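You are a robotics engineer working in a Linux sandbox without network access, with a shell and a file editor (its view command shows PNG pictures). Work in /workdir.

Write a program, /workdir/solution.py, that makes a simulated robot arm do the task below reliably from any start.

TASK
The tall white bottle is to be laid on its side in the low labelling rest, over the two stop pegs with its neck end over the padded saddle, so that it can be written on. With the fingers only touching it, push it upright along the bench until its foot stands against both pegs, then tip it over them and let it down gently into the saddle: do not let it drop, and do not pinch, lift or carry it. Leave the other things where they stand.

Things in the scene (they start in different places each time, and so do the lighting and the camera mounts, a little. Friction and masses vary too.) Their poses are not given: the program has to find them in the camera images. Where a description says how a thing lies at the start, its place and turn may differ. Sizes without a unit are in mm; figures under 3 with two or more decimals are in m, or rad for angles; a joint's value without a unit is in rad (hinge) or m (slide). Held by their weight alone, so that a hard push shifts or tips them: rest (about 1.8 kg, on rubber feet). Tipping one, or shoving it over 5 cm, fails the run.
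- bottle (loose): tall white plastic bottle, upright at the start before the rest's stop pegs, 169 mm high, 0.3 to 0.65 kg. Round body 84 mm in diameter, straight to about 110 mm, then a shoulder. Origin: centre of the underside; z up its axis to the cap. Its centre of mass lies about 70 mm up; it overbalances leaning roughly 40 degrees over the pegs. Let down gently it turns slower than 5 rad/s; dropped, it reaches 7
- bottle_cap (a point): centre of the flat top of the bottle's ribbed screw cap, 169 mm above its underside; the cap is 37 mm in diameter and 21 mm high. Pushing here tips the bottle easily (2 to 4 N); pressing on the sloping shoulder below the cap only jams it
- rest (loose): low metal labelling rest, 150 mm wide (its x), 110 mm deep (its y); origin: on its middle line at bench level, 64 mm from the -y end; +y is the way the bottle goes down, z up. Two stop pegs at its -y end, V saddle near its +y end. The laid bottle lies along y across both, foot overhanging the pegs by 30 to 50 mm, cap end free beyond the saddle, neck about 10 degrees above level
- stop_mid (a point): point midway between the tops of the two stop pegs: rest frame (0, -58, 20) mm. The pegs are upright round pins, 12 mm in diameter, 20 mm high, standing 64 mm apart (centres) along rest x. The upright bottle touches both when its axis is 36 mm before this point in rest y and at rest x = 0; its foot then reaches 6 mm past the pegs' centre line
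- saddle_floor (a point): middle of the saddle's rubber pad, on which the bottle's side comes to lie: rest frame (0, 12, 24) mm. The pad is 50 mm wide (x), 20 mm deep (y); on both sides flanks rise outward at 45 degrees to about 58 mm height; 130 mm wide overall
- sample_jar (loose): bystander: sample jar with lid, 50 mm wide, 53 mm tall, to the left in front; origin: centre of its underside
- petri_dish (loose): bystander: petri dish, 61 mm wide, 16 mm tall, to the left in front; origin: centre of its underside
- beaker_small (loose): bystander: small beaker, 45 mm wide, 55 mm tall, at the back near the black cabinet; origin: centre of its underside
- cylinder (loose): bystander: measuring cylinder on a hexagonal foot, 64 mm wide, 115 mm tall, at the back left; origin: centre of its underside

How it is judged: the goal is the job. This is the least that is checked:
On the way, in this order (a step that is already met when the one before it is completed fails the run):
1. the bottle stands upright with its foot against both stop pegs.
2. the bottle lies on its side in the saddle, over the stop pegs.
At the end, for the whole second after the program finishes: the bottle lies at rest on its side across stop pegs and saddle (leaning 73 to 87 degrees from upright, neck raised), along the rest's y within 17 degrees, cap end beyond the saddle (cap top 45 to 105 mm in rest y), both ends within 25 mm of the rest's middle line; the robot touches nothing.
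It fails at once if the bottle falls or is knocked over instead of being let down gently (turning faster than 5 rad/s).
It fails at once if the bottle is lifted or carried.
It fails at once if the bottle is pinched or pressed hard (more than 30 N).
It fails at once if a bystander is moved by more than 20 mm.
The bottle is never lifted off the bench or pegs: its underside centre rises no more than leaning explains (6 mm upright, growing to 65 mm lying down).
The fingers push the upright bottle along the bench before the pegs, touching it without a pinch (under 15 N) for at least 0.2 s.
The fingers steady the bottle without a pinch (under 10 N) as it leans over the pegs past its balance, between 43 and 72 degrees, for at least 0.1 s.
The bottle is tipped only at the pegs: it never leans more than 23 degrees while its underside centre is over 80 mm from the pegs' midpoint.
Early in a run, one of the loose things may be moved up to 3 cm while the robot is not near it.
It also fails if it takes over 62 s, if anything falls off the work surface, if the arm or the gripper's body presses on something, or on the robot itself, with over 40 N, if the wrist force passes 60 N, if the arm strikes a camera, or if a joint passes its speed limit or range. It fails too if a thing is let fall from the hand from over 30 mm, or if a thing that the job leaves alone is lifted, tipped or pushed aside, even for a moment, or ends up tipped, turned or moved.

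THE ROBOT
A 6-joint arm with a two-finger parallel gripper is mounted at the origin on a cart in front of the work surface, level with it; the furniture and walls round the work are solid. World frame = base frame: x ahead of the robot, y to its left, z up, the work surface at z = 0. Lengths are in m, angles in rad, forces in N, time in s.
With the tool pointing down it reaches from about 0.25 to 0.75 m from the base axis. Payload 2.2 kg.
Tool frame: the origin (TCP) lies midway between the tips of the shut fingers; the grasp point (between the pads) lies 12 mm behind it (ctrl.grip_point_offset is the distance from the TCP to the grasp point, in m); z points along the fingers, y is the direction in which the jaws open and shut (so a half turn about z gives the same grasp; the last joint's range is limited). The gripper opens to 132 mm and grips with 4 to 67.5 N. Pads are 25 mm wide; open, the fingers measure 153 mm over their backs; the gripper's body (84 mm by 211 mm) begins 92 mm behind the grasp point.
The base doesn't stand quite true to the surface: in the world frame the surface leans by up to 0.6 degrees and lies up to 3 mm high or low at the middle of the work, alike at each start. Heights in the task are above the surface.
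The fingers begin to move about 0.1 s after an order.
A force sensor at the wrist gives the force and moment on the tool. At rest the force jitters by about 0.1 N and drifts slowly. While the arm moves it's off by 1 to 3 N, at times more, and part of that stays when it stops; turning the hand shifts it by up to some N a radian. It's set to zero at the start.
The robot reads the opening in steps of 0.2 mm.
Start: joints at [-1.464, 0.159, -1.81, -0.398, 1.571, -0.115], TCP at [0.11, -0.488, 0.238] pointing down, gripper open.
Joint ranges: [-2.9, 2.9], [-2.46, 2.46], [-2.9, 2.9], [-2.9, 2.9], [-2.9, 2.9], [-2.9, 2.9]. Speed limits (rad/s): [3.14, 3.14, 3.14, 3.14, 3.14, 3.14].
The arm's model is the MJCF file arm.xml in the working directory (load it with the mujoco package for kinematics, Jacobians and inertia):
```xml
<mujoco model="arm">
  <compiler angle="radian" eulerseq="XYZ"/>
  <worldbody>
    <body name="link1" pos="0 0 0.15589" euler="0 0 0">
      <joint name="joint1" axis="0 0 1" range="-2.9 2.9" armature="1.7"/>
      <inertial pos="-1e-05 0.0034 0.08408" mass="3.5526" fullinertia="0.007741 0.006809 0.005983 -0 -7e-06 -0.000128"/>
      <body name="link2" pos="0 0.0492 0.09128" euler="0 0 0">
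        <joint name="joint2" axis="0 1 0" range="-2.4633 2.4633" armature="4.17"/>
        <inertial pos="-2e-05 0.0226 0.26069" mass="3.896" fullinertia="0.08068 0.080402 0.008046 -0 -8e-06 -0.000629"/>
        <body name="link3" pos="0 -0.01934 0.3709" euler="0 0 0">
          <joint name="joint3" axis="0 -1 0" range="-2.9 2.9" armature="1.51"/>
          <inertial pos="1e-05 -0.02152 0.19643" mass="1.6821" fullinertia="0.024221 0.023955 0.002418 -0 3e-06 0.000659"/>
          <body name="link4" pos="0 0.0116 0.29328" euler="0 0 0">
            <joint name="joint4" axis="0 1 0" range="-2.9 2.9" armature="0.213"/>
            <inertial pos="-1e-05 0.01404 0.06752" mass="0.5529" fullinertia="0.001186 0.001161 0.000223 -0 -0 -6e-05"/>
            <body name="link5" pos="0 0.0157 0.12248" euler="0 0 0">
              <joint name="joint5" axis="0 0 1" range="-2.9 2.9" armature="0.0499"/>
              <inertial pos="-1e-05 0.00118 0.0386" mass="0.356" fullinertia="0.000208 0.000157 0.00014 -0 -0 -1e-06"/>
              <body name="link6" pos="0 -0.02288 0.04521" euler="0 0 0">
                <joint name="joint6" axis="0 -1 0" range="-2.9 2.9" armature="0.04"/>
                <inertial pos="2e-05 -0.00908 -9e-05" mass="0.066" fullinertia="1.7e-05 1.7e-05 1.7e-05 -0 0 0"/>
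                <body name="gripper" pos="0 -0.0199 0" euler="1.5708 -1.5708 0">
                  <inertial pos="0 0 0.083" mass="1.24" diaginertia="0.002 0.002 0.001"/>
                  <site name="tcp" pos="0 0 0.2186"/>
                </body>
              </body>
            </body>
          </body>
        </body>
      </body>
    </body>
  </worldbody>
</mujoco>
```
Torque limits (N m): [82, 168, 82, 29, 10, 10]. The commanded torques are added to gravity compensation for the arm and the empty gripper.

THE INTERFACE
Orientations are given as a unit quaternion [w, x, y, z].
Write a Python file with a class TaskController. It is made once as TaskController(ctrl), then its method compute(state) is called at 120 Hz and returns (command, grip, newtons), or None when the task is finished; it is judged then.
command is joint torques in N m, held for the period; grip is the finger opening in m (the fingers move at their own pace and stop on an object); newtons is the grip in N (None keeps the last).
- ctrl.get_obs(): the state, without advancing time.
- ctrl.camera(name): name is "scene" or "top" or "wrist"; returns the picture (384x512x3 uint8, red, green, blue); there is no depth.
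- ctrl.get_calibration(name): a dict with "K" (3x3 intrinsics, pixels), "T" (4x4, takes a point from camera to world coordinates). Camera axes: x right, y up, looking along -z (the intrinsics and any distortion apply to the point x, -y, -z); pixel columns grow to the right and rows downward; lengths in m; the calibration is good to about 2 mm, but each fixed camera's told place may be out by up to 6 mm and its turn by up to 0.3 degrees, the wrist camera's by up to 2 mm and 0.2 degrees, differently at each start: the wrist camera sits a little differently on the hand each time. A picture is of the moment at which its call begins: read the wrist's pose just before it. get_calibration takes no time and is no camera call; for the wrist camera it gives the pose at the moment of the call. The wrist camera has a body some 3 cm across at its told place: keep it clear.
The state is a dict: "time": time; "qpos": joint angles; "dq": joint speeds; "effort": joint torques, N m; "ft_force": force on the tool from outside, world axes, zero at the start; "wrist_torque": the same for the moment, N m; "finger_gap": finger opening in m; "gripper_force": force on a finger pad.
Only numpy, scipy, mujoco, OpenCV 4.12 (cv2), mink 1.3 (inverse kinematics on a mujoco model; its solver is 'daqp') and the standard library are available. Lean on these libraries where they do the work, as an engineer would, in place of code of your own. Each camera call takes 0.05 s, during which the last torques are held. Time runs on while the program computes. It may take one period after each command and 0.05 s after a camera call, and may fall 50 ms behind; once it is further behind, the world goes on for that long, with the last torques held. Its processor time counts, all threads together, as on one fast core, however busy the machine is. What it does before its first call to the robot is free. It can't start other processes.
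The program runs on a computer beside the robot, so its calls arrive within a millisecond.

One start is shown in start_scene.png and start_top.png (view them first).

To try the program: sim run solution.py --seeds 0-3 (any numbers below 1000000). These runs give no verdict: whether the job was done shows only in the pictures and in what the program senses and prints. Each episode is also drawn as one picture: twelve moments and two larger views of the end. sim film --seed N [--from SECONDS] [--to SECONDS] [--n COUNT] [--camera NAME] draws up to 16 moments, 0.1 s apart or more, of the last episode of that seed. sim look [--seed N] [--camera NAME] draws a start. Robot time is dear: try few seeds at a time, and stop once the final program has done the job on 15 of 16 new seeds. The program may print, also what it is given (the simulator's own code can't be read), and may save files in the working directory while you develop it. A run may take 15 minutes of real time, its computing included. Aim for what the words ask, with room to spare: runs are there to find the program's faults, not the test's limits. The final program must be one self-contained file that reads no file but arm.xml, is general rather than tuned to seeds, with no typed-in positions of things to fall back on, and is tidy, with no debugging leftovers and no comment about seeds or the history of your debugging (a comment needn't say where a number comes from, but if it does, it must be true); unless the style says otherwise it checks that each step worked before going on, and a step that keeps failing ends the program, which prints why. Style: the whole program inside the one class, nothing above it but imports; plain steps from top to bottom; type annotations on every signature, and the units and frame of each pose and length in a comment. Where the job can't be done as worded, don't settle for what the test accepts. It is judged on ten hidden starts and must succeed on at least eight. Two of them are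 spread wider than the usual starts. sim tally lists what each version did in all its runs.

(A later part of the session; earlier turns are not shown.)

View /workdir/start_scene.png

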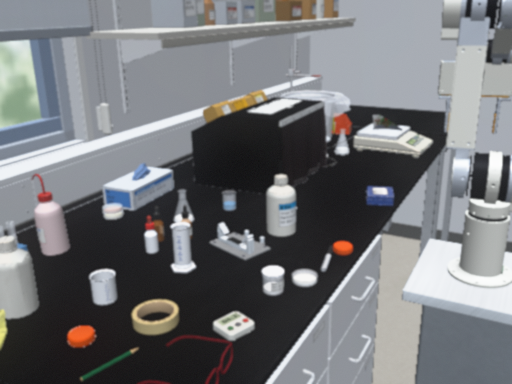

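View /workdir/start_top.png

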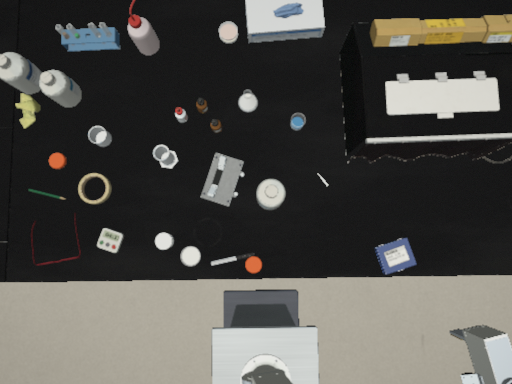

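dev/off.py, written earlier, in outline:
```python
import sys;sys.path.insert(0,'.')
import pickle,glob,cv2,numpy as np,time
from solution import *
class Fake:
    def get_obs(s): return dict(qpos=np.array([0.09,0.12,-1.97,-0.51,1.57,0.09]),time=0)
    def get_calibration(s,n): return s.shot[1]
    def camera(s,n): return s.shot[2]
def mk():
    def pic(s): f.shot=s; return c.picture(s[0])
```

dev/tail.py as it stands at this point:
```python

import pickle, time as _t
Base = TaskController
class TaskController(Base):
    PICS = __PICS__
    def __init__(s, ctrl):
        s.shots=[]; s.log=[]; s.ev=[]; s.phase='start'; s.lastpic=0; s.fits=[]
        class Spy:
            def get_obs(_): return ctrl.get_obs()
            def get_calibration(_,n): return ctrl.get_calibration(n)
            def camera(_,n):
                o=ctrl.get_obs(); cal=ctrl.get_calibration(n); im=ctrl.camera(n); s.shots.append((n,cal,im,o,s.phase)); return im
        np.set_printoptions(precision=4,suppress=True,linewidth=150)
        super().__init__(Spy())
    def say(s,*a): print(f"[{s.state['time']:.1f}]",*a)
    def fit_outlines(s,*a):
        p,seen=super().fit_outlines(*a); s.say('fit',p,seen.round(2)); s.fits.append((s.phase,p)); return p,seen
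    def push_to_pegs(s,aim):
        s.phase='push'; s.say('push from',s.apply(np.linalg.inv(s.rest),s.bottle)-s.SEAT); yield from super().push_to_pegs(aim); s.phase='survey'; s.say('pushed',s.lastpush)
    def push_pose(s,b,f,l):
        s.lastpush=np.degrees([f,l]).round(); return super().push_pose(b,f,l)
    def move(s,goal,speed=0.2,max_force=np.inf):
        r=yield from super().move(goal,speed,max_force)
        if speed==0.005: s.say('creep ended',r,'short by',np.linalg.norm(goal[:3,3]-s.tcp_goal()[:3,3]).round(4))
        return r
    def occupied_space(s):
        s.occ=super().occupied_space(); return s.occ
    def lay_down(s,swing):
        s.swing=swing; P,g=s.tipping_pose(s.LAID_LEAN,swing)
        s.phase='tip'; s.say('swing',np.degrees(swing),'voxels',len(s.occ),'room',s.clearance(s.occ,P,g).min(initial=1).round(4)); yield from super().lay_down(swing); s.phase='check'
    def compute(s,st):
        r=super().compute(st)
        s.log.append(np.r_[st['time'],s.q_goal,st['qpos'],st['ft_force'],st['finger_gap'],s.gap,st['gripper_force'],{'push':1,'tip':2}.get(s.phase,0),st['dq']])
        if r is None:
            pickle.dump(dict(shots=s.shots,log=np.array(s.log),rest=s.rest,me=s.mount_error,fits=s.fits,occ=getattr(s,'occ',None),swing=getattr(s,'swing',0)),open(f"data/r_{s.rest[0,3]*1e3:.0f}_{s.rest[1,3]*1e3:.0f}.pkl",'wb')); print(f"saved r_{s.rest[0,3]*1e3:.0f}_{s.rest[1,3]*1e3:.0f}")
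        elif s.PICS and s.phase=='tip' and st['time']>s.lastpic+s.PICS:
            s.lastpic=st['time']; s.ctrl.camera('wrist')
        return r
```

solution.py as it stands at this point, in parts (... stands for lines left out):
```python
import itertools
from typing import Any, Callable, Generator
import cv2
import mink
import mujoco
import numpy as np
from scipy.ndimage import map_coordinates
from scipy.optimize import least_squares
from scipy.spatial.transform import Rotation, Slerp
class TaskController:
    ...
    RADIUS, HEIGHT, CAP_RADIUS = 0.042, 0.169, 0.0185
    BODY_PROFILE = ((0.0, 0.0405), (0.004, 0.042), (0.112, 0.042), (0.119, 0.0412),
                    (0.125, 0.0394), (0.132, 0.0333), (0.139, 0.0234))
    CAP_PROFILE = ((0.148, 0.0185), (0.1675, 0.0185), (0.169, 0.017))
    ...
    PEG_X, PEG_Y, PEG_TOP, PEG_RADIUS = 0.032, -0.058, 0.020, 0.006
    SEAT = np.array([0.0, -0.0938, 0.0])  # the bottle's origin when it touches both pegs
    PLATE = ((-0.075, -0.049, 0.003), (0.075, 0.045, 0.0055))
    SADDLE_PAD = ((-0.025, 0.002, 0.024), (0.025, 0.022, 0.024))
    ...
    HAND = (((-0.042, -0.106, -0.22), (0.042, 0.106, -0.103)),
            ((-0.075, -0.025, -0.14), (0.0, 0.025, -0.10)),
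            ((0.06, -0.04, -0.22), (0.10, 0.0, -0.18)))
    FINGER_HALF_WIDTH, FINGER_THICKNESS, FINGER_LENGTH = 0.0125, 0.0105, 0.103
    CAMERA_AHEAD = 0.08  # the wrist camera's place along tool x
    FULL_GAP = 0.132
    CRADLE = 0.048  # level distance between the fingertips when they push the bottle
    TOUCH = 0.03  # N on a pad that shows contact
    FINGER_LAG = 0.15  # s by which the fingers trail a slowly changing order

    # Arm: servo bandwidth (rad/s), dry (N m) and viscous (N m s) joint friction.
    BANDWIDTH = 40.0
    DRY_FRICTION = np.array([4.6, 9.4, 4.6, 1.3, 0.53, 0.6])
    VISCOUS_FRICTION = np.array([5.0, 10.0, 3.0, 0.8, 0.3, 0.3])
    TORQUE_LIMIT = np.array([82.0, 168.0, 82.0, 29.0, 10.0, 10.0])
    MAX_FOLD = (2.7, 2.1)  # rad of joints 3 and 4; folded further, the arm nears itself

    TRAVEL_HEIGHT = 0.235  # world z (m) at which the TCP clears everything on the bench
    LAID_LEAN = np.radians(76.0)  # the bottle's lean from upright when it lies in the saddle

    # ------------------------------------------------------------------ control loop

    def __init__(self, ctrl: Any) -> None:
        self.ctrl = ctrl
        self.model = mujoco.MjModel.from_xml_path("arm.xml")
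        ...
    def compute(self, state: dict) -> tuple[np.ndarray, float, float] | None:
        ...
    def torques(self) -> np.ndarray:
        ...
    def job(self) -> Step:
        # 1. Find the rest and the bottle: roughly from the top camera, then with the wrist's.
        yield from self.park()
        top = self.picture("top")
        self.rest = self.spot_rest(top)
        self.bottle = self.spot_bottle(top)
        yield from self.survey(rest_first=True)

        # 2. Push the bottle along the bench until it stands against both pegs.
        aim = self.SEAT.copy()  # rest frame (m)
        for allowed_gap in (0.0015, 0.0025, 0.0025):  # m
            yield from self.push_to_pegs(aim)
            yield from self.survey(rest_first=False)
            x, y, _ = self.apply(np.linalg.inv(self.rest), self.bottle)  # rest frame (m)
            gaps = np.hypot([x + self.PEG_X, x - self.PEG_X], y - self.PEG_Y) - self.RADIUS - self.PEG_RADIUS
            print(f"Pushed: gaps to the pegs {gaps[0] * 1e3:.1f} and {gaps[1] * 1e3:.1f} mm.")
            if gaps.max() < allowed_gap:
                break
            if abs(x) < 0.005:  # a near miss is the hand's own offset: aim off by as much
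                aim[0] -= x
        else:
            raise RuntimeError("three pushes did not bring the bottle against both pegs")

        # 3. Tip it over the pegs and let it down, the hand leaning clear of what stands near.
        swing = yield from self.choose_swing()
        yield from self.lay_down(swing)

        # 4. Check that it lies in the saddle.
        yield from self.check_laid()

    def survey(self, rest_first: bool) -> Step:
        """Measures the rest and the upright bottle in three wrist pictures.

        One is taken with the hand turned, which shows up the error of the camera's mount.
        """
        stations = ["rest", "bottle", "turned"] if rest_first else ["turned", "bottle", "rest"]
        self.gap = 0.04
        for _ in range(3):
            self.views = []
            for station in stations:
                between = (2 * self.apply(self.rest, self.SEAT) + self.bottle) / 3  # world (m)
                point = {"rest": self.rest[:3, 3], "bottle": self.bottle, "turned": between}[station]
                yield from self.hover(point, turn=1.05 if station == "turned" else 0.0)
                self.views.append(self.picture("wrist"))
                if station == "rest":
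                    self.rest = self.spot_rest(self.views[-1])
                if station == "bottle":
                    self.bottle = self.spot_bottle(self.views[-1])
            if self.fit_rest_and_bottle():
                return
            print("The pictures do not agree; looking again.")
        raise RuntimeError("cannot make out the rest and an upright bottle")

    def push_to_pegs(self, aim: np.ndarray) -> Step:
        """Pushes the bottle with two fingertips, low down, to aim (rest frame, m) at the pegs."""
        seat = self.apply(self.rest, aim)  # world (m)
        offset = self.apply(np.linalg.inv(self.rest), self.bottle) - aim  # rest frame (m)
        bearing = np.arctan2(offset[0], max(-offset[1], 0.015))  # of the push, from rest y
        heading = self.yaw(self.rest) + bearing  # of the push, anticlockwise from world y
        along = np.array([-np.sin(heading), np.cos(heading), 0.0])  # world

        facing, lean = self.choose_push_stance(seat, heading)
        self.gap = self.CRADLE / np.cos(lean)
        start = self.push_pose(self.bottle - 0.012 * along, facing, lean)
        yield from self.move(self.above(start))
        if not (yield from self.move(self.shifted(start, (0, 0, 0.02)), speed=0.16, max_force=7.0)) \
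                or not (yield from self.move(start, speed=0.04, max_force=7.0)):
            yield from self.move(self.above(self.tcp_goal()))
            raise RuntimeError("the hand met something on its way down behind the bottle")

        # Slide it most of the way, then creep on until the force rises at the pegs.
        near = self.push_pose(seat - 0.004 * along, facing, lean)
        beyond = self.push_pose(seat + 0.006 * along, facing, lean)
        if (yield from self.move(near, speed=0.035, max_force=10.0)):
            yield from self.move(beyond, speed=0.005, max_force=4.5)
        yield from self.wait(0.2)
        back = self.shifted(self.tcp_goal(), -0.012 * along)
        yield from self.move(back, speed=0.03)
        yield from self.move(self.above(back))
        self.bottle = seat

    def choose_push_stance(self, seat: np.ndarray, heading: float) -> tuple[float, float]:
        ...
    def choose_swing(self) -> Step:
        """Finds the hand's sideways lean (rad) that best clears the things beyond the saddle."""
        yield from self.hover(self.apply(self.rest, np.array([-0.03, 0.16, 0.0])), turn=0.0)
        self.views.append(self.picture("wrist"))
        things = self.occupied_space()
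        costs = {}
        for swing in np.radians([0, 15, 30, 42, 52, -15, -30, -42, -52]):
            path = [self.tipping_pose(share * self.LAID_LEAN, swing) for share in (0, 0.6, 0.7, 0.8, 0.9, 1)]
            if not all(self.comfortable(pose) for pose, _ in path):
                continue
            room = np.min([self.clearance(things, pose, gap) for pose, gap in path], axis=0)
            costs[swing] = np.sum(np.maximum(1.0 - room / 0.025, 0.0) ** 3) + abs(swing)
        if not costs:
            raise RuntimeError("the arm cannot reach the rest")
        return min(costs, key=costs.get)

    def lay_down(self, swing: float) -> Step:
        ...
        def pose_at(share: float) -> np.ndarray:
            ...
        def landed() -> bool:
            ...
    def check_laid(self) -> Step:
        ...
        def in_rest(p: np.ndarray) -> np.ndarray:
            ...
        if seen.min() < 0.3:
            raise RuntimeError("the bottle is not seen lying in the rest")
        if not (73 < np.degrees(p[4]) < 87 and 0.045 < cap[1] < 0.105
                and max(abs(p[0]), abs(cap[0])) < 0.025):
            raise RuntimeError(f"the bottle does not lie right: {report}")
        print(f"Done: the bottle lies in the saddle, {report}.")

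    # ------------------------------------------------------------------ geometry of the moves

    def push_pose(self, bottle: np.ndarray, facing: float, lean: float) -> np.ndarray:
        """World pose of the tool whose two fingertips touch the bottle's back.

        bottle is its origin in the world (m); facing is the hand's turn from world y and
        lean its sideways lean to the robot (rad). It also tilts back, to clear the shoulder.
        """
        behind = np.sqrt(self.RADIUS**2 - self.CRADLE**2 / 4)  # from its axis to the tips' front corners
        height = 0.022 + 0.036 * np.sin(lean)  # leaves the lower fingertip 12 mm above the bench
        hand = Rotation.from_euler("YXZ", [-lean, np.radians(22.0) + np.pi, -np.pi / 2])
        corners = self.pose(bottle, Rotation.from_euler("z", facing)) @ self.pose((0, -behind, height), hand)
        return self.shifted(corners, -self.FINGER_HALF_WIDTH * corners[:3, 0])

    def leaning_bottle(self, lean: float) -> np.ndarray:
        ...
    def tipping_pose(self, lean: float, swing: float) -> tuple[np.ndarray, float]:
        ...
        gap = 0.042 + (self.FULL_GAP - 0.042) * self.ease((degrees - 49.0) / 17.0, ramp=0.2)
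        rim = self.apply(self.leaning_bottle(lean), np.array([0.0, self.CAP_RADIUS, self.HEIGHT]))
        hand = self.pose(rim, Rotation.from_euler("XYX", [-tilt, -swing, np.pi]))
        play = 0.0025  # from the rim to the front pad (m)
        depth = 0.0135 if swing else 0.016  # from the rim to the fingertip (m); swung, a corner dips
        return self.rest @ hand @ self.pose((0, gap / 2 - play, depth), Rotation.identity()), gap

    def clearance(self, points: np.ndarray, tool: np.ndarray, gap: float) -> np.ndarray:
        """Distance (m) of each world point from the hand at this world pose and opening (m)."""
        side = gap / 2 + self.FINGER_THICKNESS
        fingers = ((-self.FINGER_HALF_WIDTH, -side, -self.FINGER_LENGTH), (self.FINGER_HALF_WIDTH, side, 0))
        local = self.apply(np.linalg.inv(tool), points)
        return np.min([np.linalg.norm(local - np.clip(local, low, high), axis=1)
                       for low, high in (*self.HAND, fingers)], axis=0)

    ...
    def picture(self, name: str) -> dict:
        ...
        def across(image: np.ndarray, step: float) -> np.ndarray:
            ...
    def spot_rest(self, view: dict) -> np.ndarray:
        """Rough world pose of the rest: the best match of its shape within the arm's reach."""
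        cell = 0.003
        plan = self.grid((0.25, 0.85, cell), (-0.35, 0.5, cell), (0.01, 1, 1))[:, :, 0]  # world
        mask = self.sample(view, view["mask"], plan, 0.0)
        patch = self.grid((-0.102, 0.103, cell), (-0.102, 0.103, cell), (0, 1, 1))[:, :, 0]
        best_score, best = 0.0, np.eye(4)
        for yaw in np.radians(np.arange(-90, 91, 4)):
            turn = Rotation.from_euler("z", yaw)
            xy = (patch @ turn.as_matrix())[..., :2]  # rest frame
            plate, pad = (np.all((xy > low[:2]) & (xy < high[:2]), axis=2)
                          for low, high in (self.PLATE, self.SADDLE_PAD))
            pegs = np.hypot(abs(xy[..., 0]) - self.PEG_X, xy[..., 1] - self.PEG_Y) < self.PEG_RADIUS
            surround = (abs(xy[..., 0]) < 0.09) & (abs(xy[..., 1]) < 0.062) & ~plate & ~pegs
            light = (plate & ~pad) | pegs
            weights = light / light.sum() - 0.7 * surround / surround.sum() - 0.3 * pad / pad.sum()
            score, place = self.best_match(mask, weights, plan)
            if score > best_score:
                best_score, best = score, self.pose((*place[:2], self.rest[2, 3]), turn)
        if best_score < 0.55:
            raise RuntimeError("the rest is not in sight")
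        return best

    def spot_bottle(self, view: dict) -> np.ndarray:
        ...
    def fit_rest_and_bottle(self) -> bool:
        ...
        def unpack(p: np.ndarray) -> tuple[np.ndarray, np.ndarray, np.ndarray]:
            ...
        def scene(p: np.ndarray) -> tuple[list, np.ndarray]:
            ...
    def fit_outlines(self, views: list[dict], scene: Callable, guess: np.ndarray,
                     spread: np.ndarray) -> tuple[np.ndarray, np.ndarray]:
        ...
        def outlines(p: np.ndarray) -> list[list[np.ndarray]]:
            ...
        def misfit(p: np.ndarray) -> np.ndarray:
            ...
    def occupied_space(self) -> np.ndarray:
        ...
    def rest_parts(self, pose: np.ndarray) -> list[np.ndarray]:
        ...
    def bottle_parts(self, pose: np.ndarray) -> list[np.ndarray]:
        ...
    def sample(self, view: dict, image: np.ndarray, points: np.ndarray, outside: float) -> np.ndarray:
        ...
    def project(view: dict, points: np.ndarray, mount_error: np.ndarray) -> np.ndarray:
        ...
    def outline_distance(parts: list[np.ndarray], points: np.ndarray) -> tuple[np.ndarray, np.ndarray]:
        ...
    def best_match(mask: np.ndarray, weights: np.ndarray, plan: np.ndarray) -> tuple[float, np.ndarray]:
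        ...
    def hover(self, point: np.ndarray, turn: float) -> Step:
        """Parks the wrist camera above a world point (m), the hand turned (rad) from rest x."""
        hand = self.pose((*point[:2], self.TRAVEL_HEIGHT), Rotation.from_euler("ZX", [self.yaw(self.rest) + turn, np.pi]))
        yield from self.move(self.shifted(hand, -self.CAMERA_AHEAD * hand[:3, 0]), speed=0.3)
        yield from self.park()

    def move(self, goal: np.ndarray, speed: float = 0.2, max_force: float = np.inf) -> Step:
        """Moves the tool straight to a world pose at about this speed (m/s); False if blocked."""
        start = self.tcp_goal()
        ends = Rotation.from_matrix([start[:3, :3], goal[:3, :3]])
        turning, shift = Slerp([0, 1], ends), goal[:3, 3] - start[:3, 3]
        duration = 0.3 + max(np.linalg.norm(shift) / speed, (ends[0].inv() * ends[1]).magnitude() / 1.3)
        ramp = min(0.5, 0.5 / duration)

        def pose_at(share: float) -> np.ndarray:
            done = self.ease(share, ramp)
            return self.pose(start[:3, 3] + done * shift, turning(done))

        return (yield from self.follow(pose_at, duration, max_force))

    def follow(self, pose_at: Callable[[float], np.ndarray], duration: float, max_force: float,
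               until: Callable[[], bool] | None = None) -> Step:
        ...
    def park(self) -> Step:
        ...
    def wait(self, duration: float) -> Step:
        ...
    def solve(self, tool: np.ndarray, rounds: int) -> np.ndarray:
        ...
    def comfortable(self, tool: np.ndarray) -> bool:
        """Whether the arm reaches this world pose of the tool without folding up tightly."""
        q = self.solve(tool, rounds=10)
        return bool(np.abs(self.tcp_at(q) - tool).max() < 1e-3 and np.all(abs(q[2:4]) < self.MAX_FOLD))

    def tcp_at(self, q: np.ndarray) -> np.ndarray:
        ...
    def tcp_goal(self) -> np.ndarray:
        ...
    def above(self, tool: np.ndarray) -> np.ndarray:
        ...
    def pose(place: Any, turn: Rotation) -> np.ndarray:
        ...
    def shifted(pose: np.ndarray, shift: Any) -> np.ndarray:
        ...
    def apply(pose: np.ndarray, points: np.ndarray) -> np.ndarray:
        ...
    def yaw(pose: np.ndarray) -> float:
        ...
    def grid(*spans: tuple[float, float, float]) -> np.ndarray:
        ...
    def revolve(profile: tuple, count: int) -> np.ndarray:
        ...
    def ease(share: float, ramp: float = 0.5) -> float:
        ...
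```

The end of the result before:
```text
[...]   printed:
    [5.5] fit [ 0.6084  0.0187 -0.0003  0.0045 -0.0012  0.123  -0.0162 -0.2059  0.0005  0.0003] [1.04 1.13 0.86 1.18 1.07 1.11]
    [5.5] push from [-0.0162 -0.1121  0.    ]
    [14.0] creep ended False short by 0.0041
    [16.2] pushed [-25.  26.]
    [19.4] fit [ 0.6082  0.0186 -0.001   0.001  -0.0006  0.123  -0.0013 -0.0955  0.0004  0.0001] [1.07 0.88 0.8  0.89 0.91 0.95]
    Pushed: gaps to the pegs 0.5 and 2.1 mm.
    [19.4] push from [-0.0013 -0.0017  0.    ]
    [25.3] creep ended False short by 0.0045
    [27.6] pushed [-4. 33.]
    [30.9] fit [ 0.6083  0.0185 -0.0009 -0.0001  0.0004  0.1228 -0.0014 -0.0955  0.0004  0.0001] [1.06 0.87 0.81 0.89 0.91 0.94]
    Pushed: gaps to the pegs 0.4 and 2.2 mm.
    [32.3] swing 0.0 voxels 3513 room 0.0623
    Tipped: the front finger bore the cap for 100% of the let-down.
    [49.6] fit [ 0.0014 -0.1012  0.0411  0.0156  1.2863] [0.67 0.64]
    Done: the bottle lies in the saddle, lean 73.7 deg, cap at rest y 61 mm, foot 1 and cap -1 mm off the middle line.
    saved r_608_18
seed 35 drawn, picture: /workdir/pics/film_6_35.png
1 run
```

```bash
cd /workdir; cat > dev/land.py <<'E'
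from off import *
for f in sys.argv[1:]:
    D=pickle.load(open(f'data/{f}.pkl','rb'));c,pic=mk();c.rest=D['rest'];L=D['log'];L=L[L[:,19]==2]
    k=np.nonzero(L[:,18]>0.03)[0][-1];T=c.tcp_at(L[k,7:13]);ls=np.radians(np.arange(65,82,.1))
    j=np.argmin([np.linalg.norm(c.tipping_pose(l,D['swing'])[0][:3,3]-T[:3,3]) for l in ls])
    print(f,'t',L[k,0].round(2),'nominal',np.degrees(ls[j]).round(1),'tcp',c.apply(np.linalg.inv(c.rest),T[:3,3]),'peak pad',L[:,18].max().round(2),L[k-100:k+5:7,18].round(2))
E
python dev/land.py r_517_177 r_656_229 r_608_18
cat > dev/zoom.py <<'E'
from off import *
ims=[]
for f,idx in(('r_608_18',(6,10)),('r_656_229',(6,)),('r_517_177',(6,1)),('r_608_18',(1,))):
  D=pickle.load(open(f'data/{f}.pkl','rb'));c,pic=mk();c.rest=D['rest'];c.mount_error=D['me']
  for i in idx:
    s=D['shots'][i];v=pic(s);uv=c.project(v,c.apply(c.rest,np.array([[0,-.04,.02]])),c.mount_error)[0].astype(int)-[60,60];uv=np.maximum(uv,0)
    im=cv2.resize(s[2][uv[1]:uv[1]+120,uv[0]:uv[0]+120,::-1],None,fx=5,fy=5,interpolation=cv2.INTER_CUBIC);im=(255*(im/255)**2).astype(np.uint8)
    for part in c.bottle_parts(c.rest@c.pose(c.SEAT,Rotation.identity()))*(i>1)+c.rest_parts(c.rest):
        cv2.polylines(im,[cv2.convexHull(((c.project(v,part,c.mount_error)-uv+.5)*5).astype(np.int32))],True,(0,0,255))
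    ims.append(im)
cv2.imwrite('m.png',np.vstack([np.hstack(ims[:3]),np.hstack(ims[3:])]))
E
python dev/zoom.py
```

View /workdir/m.png

View /workdir/pics/film_6_35.png

```text
r_517_177 t 32.43 nominal 73.8 tcp [0.0001 0.0021 0.0935] peak pad 0.82 [0.36 0.37 0.37 0.38 0.41 0.41 0.43 0.43 0.43 0.44 0.48 0.26 0.25 0.22 0.14]
r_656_229 t 45.33 nominal 75.4 tcp [0.0102 0.0052 0.0939] peak pad 0.63 [0.45 0.45 0.45 0.49 0.48 0.5  0.48 0.51 0.42 0.27 0.26 0.24 0.25 0.26 0.1 ]
r_608_18 t 45.0 nominal 74.6 tcp [-0.0001  0.003   0.0917] peak pad 0.77 [0.63 0.62 0.66 0.67 0.68 0.72 0.74 0.7  0.73 0.76 0.36 0.43 0.38 0.39 0.14]
```

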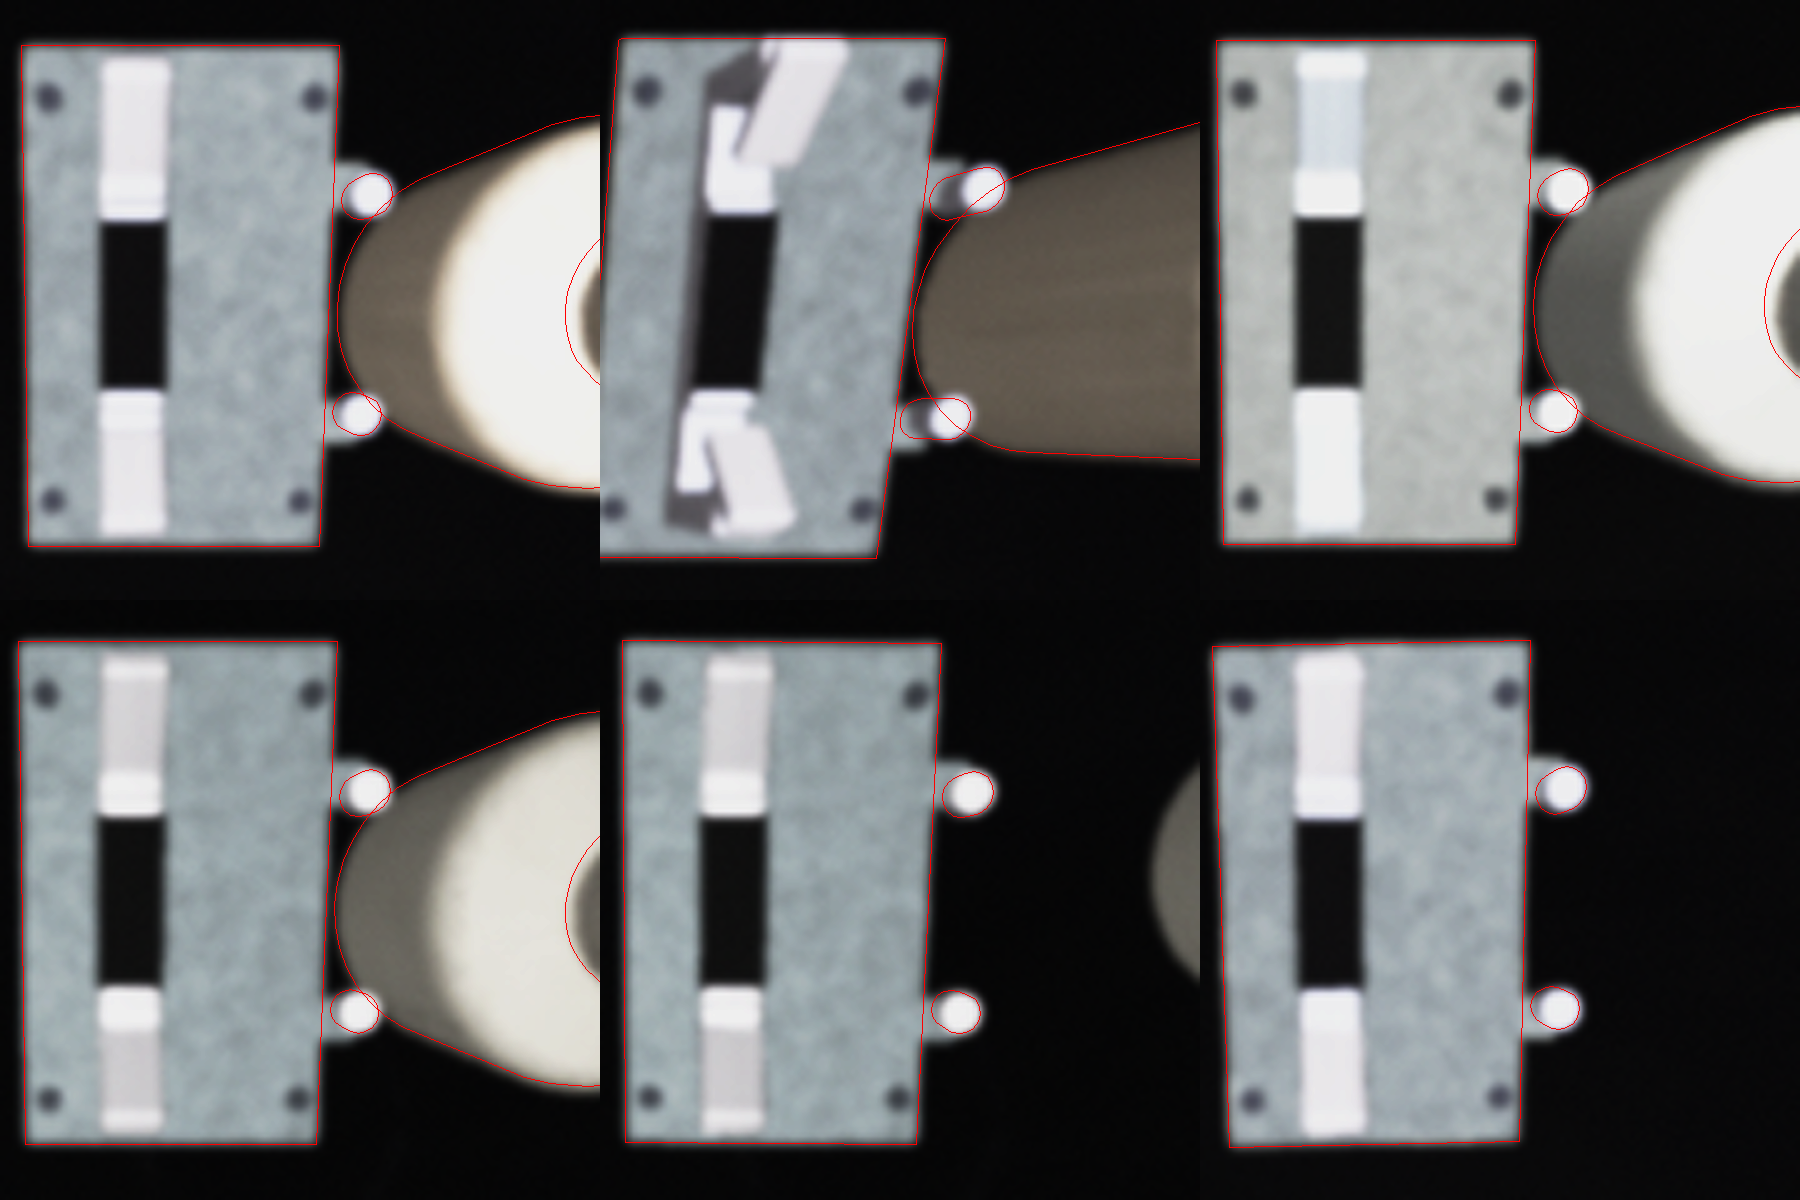

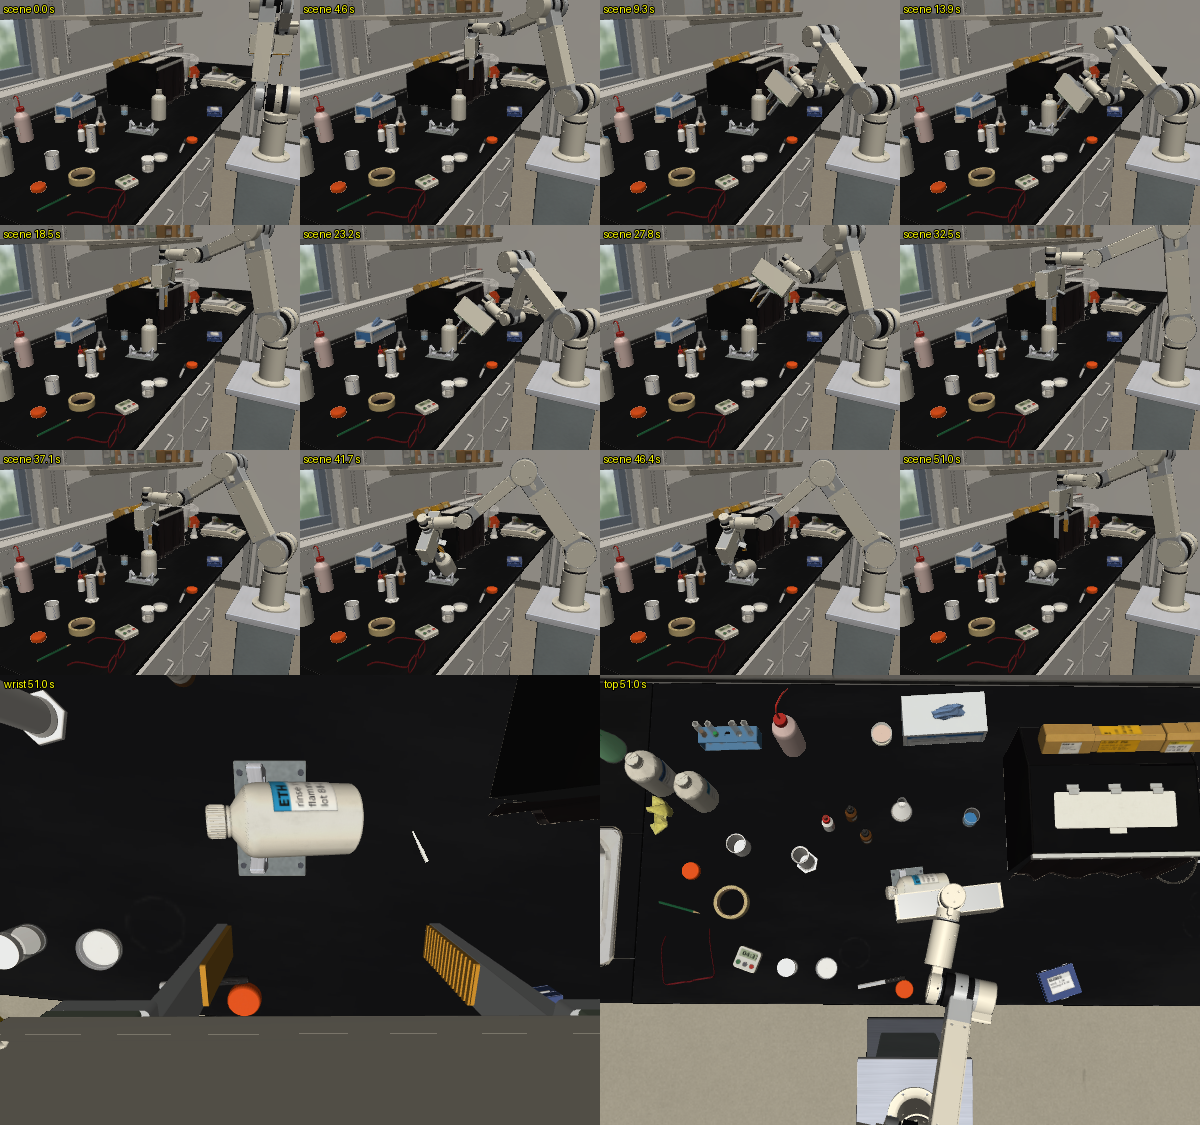

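```bash
cd /workdir; cat > dev/sad.py <<'E'
from off import *
D=pickle.load(open(f'data/r_517_177.pkl','rb'));c,pic=mk();c.rest=D['rest'];c.mount_error=D['me']
S=[s for s in D['shots'] if s[4]=='tip'];ims=[]
for t in (22.3,25.9,29.0):
  s=min(S,key=lambda s:abs(s[3]['time']-t));v=pic(s)
  for ov in (0,1):
    uv=c.project(v,c.apply(c.rest,np.array([[0,.012,.035]])),c.mount_error)[0].astype(int)-[22,65];uv=np.maximum(uv,0)
    im=cv2.resize(s[2][uv[1]:uv[1]+130,uv[0]:uv[0]+44,::-1],None,fx=7,fy=7,interpolation=cv2.INTER_CUBIC);im=(255*(im/255)**4).astype(np.uint8)
    if ov:
      for y in (.002,.022):
        P=np.array([[-.059,y,.058],[-.025,y,.024],[.025,y,.024],[.059,y,.058]])
        cv2.polylines(im,[((c.project(v,c.apply(c.rest,P),c.mount_error)-uv+.5)*7).astype(np.int32)],False,(0,0,255))
      a=np.linspace(-1.2,1.2,30);P=np.c_[.042*np.sin(a),np.full(30,.002),.067-.043*np.cos(a)]
      cv2.polylines(im,[((c.project(v,c.apply(c.rest,P),c.mount_error)-uv+.5)*7).astype(np.int32)],False,(0,255,0))
    ims.append(im)
cv2.imwrite('m.png',np.hstack(ims))
E
python dev/sad.py; sim film --seed 35 --from 50.8 --to 51 --n 1 --camera scene; sim film --seed 35 --from 40.5 --to 40.6 --n 1 --camera wrist
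```

View /workdir/m.png

```text
picture: /workdir/pics/part_1_35.png
picture: /workdir/pics/part_2_35.png
```

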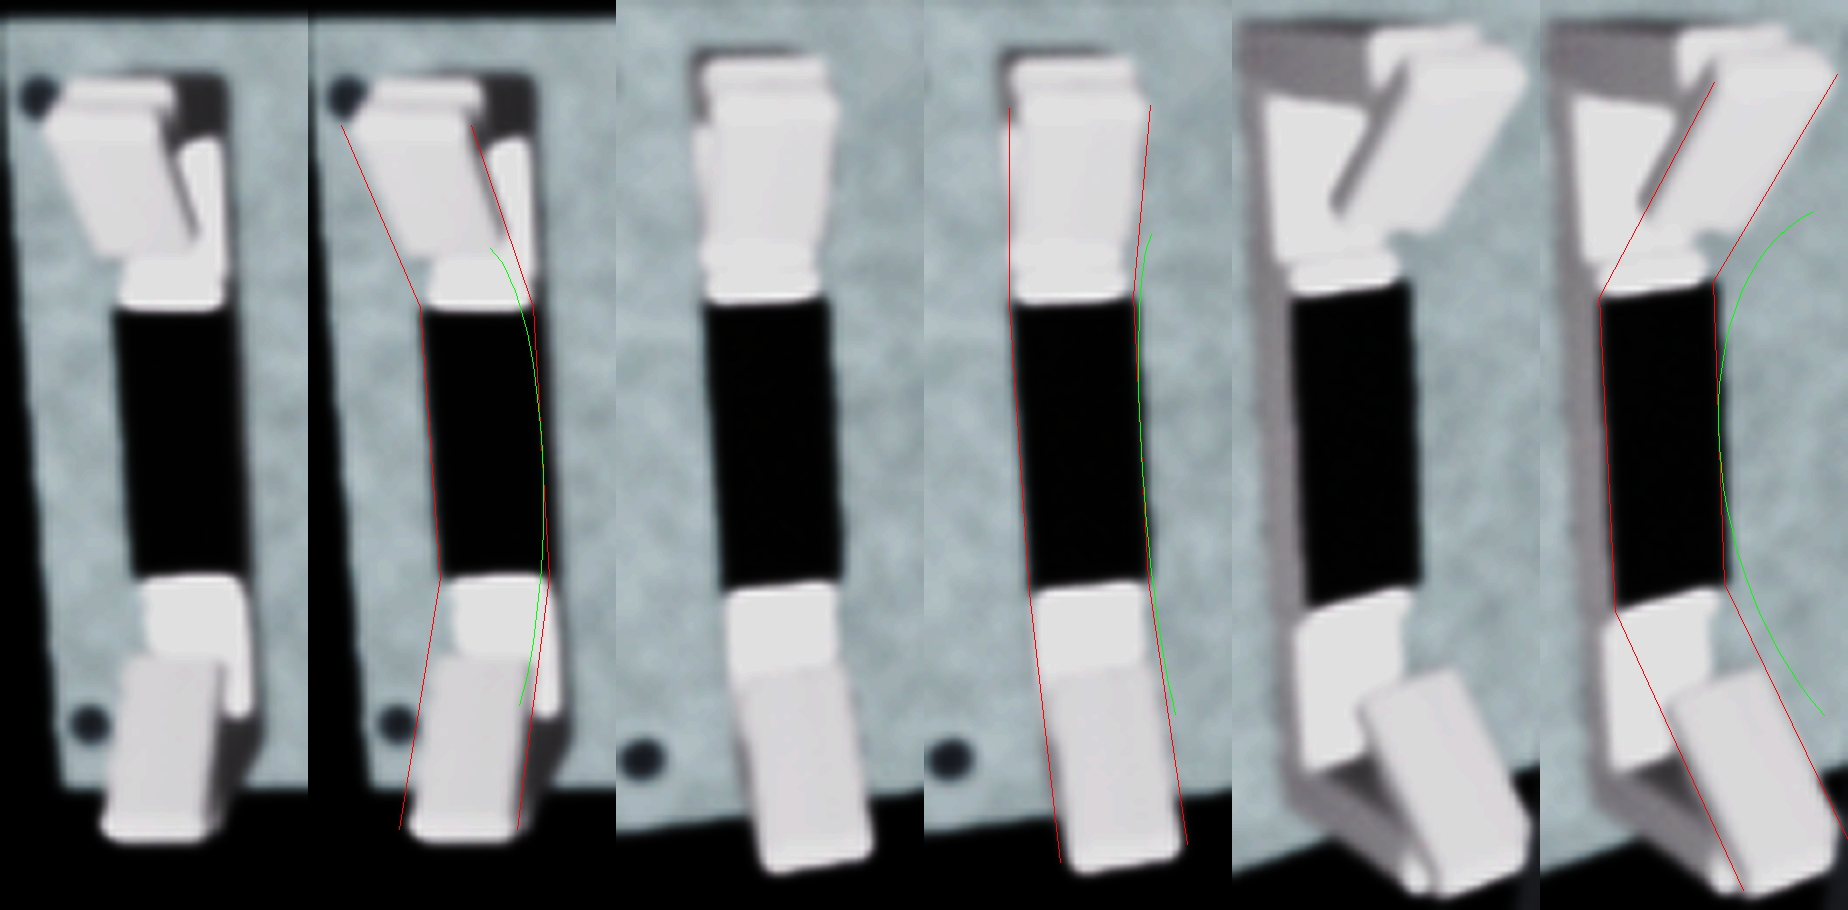

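```bash
cd /workdir; python - <<'E'
s=open('solution.py').read()
def rep(a,b):
    global s
    assert s.count(a)==1,(s.count(a),a); s=s.replace(a,b)
def between(a,b,new):
    global s
    i=s.index(a);j=s.index(b,i);s=s[:i]+new+s[j:]
between("        # 2. Push the bottle","    def survey(",'''        # 2. Push the bottle along the bench until it stands against both pegs.
        aim = self.SEAT.copy()  # rest frame (m)
        for allowed_gap in (0.003, 0.004, 0.004):  # m; the pictures overstate it by up to 2 mm
            yield from self.push_to_pegs(aim)
            yield from self.survey(rest_first=False)
            x, y, _ = self.apply(np.linalg.inv(self.rest), self.bottle)  # rest frame (m)
            gaps = np.hypot([x + self.PEG_X, x - self.PEG_X], y - self.PEG_Y) - self.RADIUS - self.PEG_RADIUS
            print(f"Pushed: gaps to the pegs {gaps[0] * 1e3:.1f} and {gaps[1] * 1e3:.1f} mm.")
            if gaps.max() < allowed_gap:
                break
            if gaps.max() < 0.01:  # a near miss is the hand's own offset: aim off by as much
                aim[0] -= x
        else:
            raise RuntimeError("three pushes did not bring the bottle against both pegs")

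        # 3. Put the jaws loosely round the cap, the hand swung clear of what stands near.
        for _ in range(2):
            swing = yield from self.choose_swing()
            if (yield from self.straddle_cap(swing)):
                break
            yield from self.survey(rest_first=False)
        else:
            raise RuntimeError("the fingers keep meeting something on their way down beside the cap")

        # 4. Tip the bottle over the pegs and let it down until the saddle takes its weight.
        yield from self.let_down(swing)
        yield from self.park()
        self.views = [self.picture("wrist")]

        # 5. Take the hand away and check how the bottle lies.
        yield from self.withdraw()
        yield from self.hover(self.rest[:3, 3], turn=0.0)
        self.views.append(self.picture("wrist"))
        self.check_laid()

''')
between("        start = self.push_pose(self.bottle","        # Slide it most",'''        start = self.push_pose(self.bottle - 0.009 * along, facing, lean)  # world
        yield from self.move(self.above(start))
        if not (yield from self.move(start, speed=0.12, max_force=7.0)):
            print("The hand met something on its way down behind the bottle.")
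            yield from self.move(self.above(self.tcp_goal()))
            return

''')
rep("speed=0.005, max_force=4.5","speed=0.006, max_force=4.5")
rep('''        near = self.push_pose(seat - 0.004 * along, facing, lean)
        beyond = self.push_pose(seat + 0.006 * along, facing, lean)
''','''        near = self.push_pose(seat - 0.004 * along, facing, lean)  # world
        beyond = self.push_pose(seat + 0.006 * along, facing, lean)  # world
''')
rep("back = self.shifted(self.tcp_goal(), -0.012 * along)","back = self.shifted(self.tcp_goal(), -0.012 * along)  # world")
between("            path = [self.tipping_pose(share","    # ------------------------------------------------------------------ geometry of the moves",'''            path = [self.tipping_pose(share * self.LAID_LEAN, swing) for share in (0, 0.4, 0.6, 0.7, 0.8, 0.9, 1)]
            poses = [pose for pose, _ in path]  # world
            poses += [self.shifted(poses[0], (0, 0, self.ABOVE_CAP)), *self.way_out(poses[-1])]
            if all(self.comfortable(pose) for pose in poses):
                room = np.min([self.clearance(things, pose, gap) for pose, gap in path], axis=0)  # m
                costs[swing] = np.sum(np.maximum(1.0 - room / 0.025, 0.0) ** 3) + abs(swing)
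        if not costs:
            raise RuntimeError("the arm cannot reach over the rest")
        return min(costs, key=costs.get)

    def straddle_cap(self, swing: float) -> Step:
        """Lowers the jaws round the cap and narrows them short of touching; False if blocked."""
        start, loose_gap = self.tipping_pose(0.0, swing)  # world pose, m
        above = self.shifted(start, (0, 0, self.ABOVE_CAP))
        self.gap = loose_gap + 0.016
        yield from self.move(above)
        if (yield from self.move(start, speed=0.05, max_force=5.0)):
            self.gap = loose_gap
            yield from self.wait(0.4)
            if self.state["gripper_force"] < 1.5:
                return True
        print("The fingers met something beside the cap.")
        self.gap = loose_gap + 0.016
        yield from self.move(above, speed=0.05)
        return False

    def let_down(self, swing: float) -> Step:
        """Leads the cap over and down until the front pad no longer bears it."""
        duration = 11.0  # s
        last_lean = self.LAID_LEAN + np.radians(5.0)  # the path runs on in case it lands late
        felt = []  # whether a pad bears the cap, for each period since well past the balance
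        lean = 0.0

        def pose_at(share: float) -> np.ndarray:
            nonlocal lean
            lean = last_lean * self.ease(share, ramp=0.2)
            lean_soon = last_lean * self.ease(share + self.FINGER_LAG / duration, ramp=0.2)
            self.gap = self.tipping_pose(lean_soon, swing)[1]
            if lean > np.radians(48.0):
                felt.append(self.state["gripper_force"] > self.TOUCH)
            return self.tipping_pose(lean, swing)[0]

        def landed() -> bool:
            return lean > self.LAID_LEAN - np.radians(3.0) and not any(felt[-15:])

        if not (yield from self.follow(pose_at, duration, max_force=15.0, until=landed)):
            raise RuntimeError("the bottle jammed while being tipped; the hand stays to steady it")
        print(f"Tipped: the front finger bore the cap for {np.mean(felt[:-15]):.0%} of the let-down.")

        # Ease the finger away from the cap; if the cap follows, the bottle is not yet down.
        for _ in range(4):
            tool = self.tcp_goal()  # world
            yield from self.move(self.shifted(tool, -0.002 * tool[:3, 1]), speed=0.01)
            if self.state["gripper_force"] < self.TOUCH:
                return
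        raise RuntimeError("the saddle has not taken the bottle's weight; the hand stays to steady it")

    def withdraw(self) -> Step:
        """Draws the front finger out from under the cap and lifts the hand."""
        out, up = self.way_out(self.tcp_goal())
        yield from self.move(out, speed=0.05)
        yield from self.move(up, speed=0.15)

    def check_laid(self) -> None:
        """Measures the laid bottle in the latest pictures and reports how it lies."""
        def in_rest(p: np.ndarray) -> np.ndarray:
            """Pose of the bottle in the rest frame, from its origin (m), turn and lean (rad)."""
            return self.pose(p[:3], Rotation.from_euler("ZX", [p[3], -p[4]]))

        def scene(p: np.ndarray) -> tuple[list, np.ndarray]:
            return [self.bottle_parts(self.rest @ in_rest(p))], self.mount_error

        guess = np.r_[self.leaning_bottle(self.LAID_LEAN)[:3, 3], 0.0, self.LAID_LEAN]
        p, seen = self.fit_outlines(self.views, scene, guess, np.array([0.01, 0.02, 0.005, 0.1, 0.05]))
        if seen.min() < 0.3:
            raise RuntimeError("the bottle is not seen lying in the rest")
        cap = self.apply(in_rest(p), np.array([0.0, 0.0, self.HEIGHT]))  # rest frame (m)
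        report = (f"lean {np.degrees(p[4]):.1f} deg, cap at rest y {cap[1] * 1e3:.0f} mm, "
                  f"foot {p[0] * 1e3:.0f} and cap {cap[0] * 1e3:.0f} mm off the middle line")
        if not (73 < np.degrees(p[4]) < 87 and 0.045 < cap[1] < 0.105 and max(abs(p[0]), abs(cap[0])) < 0.025):
            raise RuntimeError(f"the bottle does not lie right: {report}")
        print(f"Done: the bottle lies in the saddle, {report}.")

''')
rep('''    def clearance(self''','''    def way_out(self, tool: np.ndarray) -> tuple[np.ndarray, np.ndarray]:
        """World poses that leave the laid bottle: back along the fingers, then straight up."""
        out = self.shifted(tool, -0.04 * tool[:3, 2])
        return out, self.shifted(out, (0, 0, 0.07))

    def clearance(self''')
rep('''    LAID_LEAN =''','''    REACH = 0.72  # m from the base axis, with the tool pointing down at that height
    ABOVE_CAP = 0.045  # m above the cap's pose from which the jaws come down round it
    LAID_LEAN =''')
between('''        hand = self.pose((*point[:2], self.TRAVEL''',"        yield from self.park()\n\n    def move",'''        hand = Rotation.from_euler("ZX", [self.yaw(self.rest) + turn, np.pi])
        place = point[:2] - self.CAMERA_AHEAD * hand.as_matrix()[:2, 0]  # of the TCP, world x, y (m)
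        place *= min(1.0, self.REACH / np.linalg.norm(place))
        yield from self.move(self.pose((*place, self.TRAVEL_HEIGHT), hand), speed=0.3)
''')
between("        start = self.tcp_goal()\n        ends","        ramp = min",'''        start = self.tcp_goal()  # world
        turning = Slerp([0, 1], Rotation.from_matrix([start[:3, :3], goal[:3, :3]]))
        shift = goal[:3, 3] - start[:3, 3]  # world (m)
        joint_travel = np.abs(self.solve(goal, rounds=10) - self.q_goal).max()  # rad
        duration = 0.4 + max(np.linalg.norm(shift) / speed, joint_travel / self.JOINT_SPEED)
''')
rep('''    MAX_FOLD =''','''    JOINT_SPEED = 1.15  # rad/s, the most any joint averages over a move
    MAX_FOLD =''')
rep('''        """Whether the arm reaches this world pose of the tool without folding up tightly."""
        q = self.solve(tool, rounds=10)
        return bool(np.abs(self.tcp_at(q) - tool).max() < 1e-3 and np.all(abs(q[2:4]) < self.MAX_FOLD))''','''        """Whether the arm reaches this world pose of the tool, neither stretched nor folded up."""
        q = self.solve(tool, rounds=10)
        reached = np.abs(self.tcp_at(q) - tool).max() < 1e-3
        return bool(reached and q[2] < -0.5 and np.all(abs(q[2:4]) < self.MAX_FOLD))''')
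rep("(0.25, 0.85, cell)","(0.25, 0.9, cell)")
rep("[0, 15, 30, 42, 52, -15, -30, -42, -52]","[0, 15, 30, 42, 47, 52, -15, -30, -42, -52]")
open('solution.py','w').write(s)
t=open('dev/tail.py').read()
t=t.replace("def lay_down(s,swing)","def let_down(s,swing)").replace("super().lay_down","super().let_down").replace("speed==0.005","speed==0.006")
t=t.replace("    def push_pose(","    def spot_bottle(s,v):\n        b=super().spot_bottle(v)\n        if not s.fits: s.say('spot',s.rest[:2,3],round(s.yaw(s.rest),2),b[:2])\n        return b\n    def push_pose(")
open('dev/tail.py','w').write(t)
E
cat > dev/dry.py <<'E'
from off import *
import io,contextlib
from multiprocessing import Pool
class Dry(TaskController):
    def __init__(s,rest,b,cyl):
        class F:
            def get_obs(_): return dict(qpos=np.array([-1.464,0.159,-1.81,-0.398,1.571,-0.115]),time=0)
        super().__init__(F());s.R,s.b,s.cyl=rest,b,cyl;s.lean=None
    def picture(s,n): return None
    def spot_rest(s,v): return s.R
    def spot_bottle(s,v): return s.b
    def fit_rest_and_bottle(s): return True
    def push_to_pegs(s,a):
        yield from super().push_to_pegs(a); s.b=s.bottle
    def occupied_space(s): return s.cyl
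    def let_down(s,sw): s.sw=sw; yield from super().let_down(sw)
    def check_laid(s): pass
    def torques(s): return 0
def one(seed):
    rng=np.random.default_rng(seed);u=rng.uniform(-1,1,7)*1.3
    if seed%2:u[:2]=np.sign(u[:2])*rng.uniform(1,1.3,2)
    C=TaskController;rest=C.pose((.57+.1*u[0],.09+.14*u[1],0),Rotation.from_euler('z',-.14+.25*u[2]));b=C.apply(rest,C.SEAT+[.024*u[3],-.087-.027*u[4],0])
    cp=np.array([.72+.05*u[5],.33+.07*u[6],0]);cr=C.apply(np.linalg.inv(rest),cp)
    if cr[1]<.115 and abs(cr[0])<.11: cp[1]+=.15
    cyl=np.vstack([C.revolve(tuple((z,.021) for z in np.arange(0,.115,.005)),24),C.revolve(((.115,.0245),),40)])+cp
    c=Dry(rest,b,cyl);t=0;Q=[];room=1;c.sw=np.nan;out=io.StringIO()
    with contextlib.redirect_stdout(out):
        while c.compute(dict(time=t,qpos=c.q_goal.copy(),dq=np.zeros(6),ft_force=np.zeros(3),gripper_force=0.)) is not None:
            t+=1/40;Q.append(c.q_goal.copy());room=min(room,c.clearance(cyl,c.tcp_goal(),c.gap).min())
    Q=np.array(Q);v=np.abs(np.diff(Q,axis=0))*40
    return seed,rest[:2,3].round(2),C.apply(np.linalg.inv(rest),cp)[:2].round(3),round(t,1),round(v.max(),2),round(v.max(1).argmax()/40,1),np.abs(Q).max(0).round(2),Q[:,2].max().round(2),Q[:,4].min().round(2),np.degrees(c.sw).round(),round(room*1e3,1),[l for l in out.getvalue().splitlines() if 'Stop' in l]
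with Pool(4) as p: R=p.map(one,range(160))
for r in R:
    if r[4]>2.3 or r[-1] or r[-2]<8 or r[6].max()>2.7 or r[7]>-.45 or r[8]<.4: print(*r)
print('max speed',max(r[4] for r in R),'max t',max(r[3] for r in R))
E
OMP_NUM_THREADS=1 python dev/dry.py
```

```text
1 [0.68 0.25] [-0.024  0.137] 40.5 1.4 24.6 [1.46 1.13 2.19 1.98 1.82 1.3 ] -0.87 0.45 52.0 1.8 []
15 [0.68 0.25] [-0.035  0.116] 40.8 1.47 39.6 [1.46 1.16 2.19 2.05 1.91 1.42] -0.87 0.49 52.0 0.0 []
35 [ 0.44 -0.08] [0.268 0.371] 37.7 1.35 37.0 [1.46 0.76 2.37 1.36 2.25 2.79] -1.69 0.77 0.0 248.8 []
37 [0.67 0.24] [-0.035  0.181] 40.4 1.43 24.5 [1.46 1.09 2.2  2.09 1.82 1.3 ] -0.87 0.45 52.0 3.9 []
47 [0.7  0.25] [-0.027  0.172] 42.2 1.46 41.0 [1.46 1.21 2.18 2.04 1.85 1.36] -0.87 0.54 52.0 4.6 []
59 [0.7  0.23] [-0.081  0.135] 39.6 1.35 38.9 [1.46 1.19 2.17 2.05 1.8  1.27] -0.54 0.69 30.0 0.0 []
93 [0.68 0.26] [-0.046  0.148] 41.5 1.47 40.2 [1.46 1.19 2.19 2.06 1.82 1.3 ] -0.87 0.52 52.0 0.0 []
95 [0.69 0.26] [-0.026  0.155] 40.7 1.37 24.8 [1.46 1.17 2.19 2.05 1.79 1.25] -0.87 0.46 52.0 0.0 []
105 [0.69 0.26] [-0.06   0.131] 40.1 1.36 39.4 [1.46 1.22 2.19 2.09 1.8  1.27] -0.44 0.7 30.0 0.0 []
108 [0.66 0.14] [-0.069  0.174] 39.4 1.35 6.9 [1.46 1.05 2.26 2.08 1.91 1.48] -0.71 0.84 15.0 2.3 []
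133 [0.7  0.25] [-0.041  0.129] 41.2 1.47 40.0 [1.46 1.19 2.18 2.01 1.82 1.3 ] -0.87 0.5 52.0 0.0 []
159 [0.7  0.24] [-0.035  0.181] 42.2 1.47 40.9 [1.46 1.19 2.17 2.03 1.86 1.38] -0.87 0.51 52.0 4.0 []
max speed 1.52 max t 42.3
```

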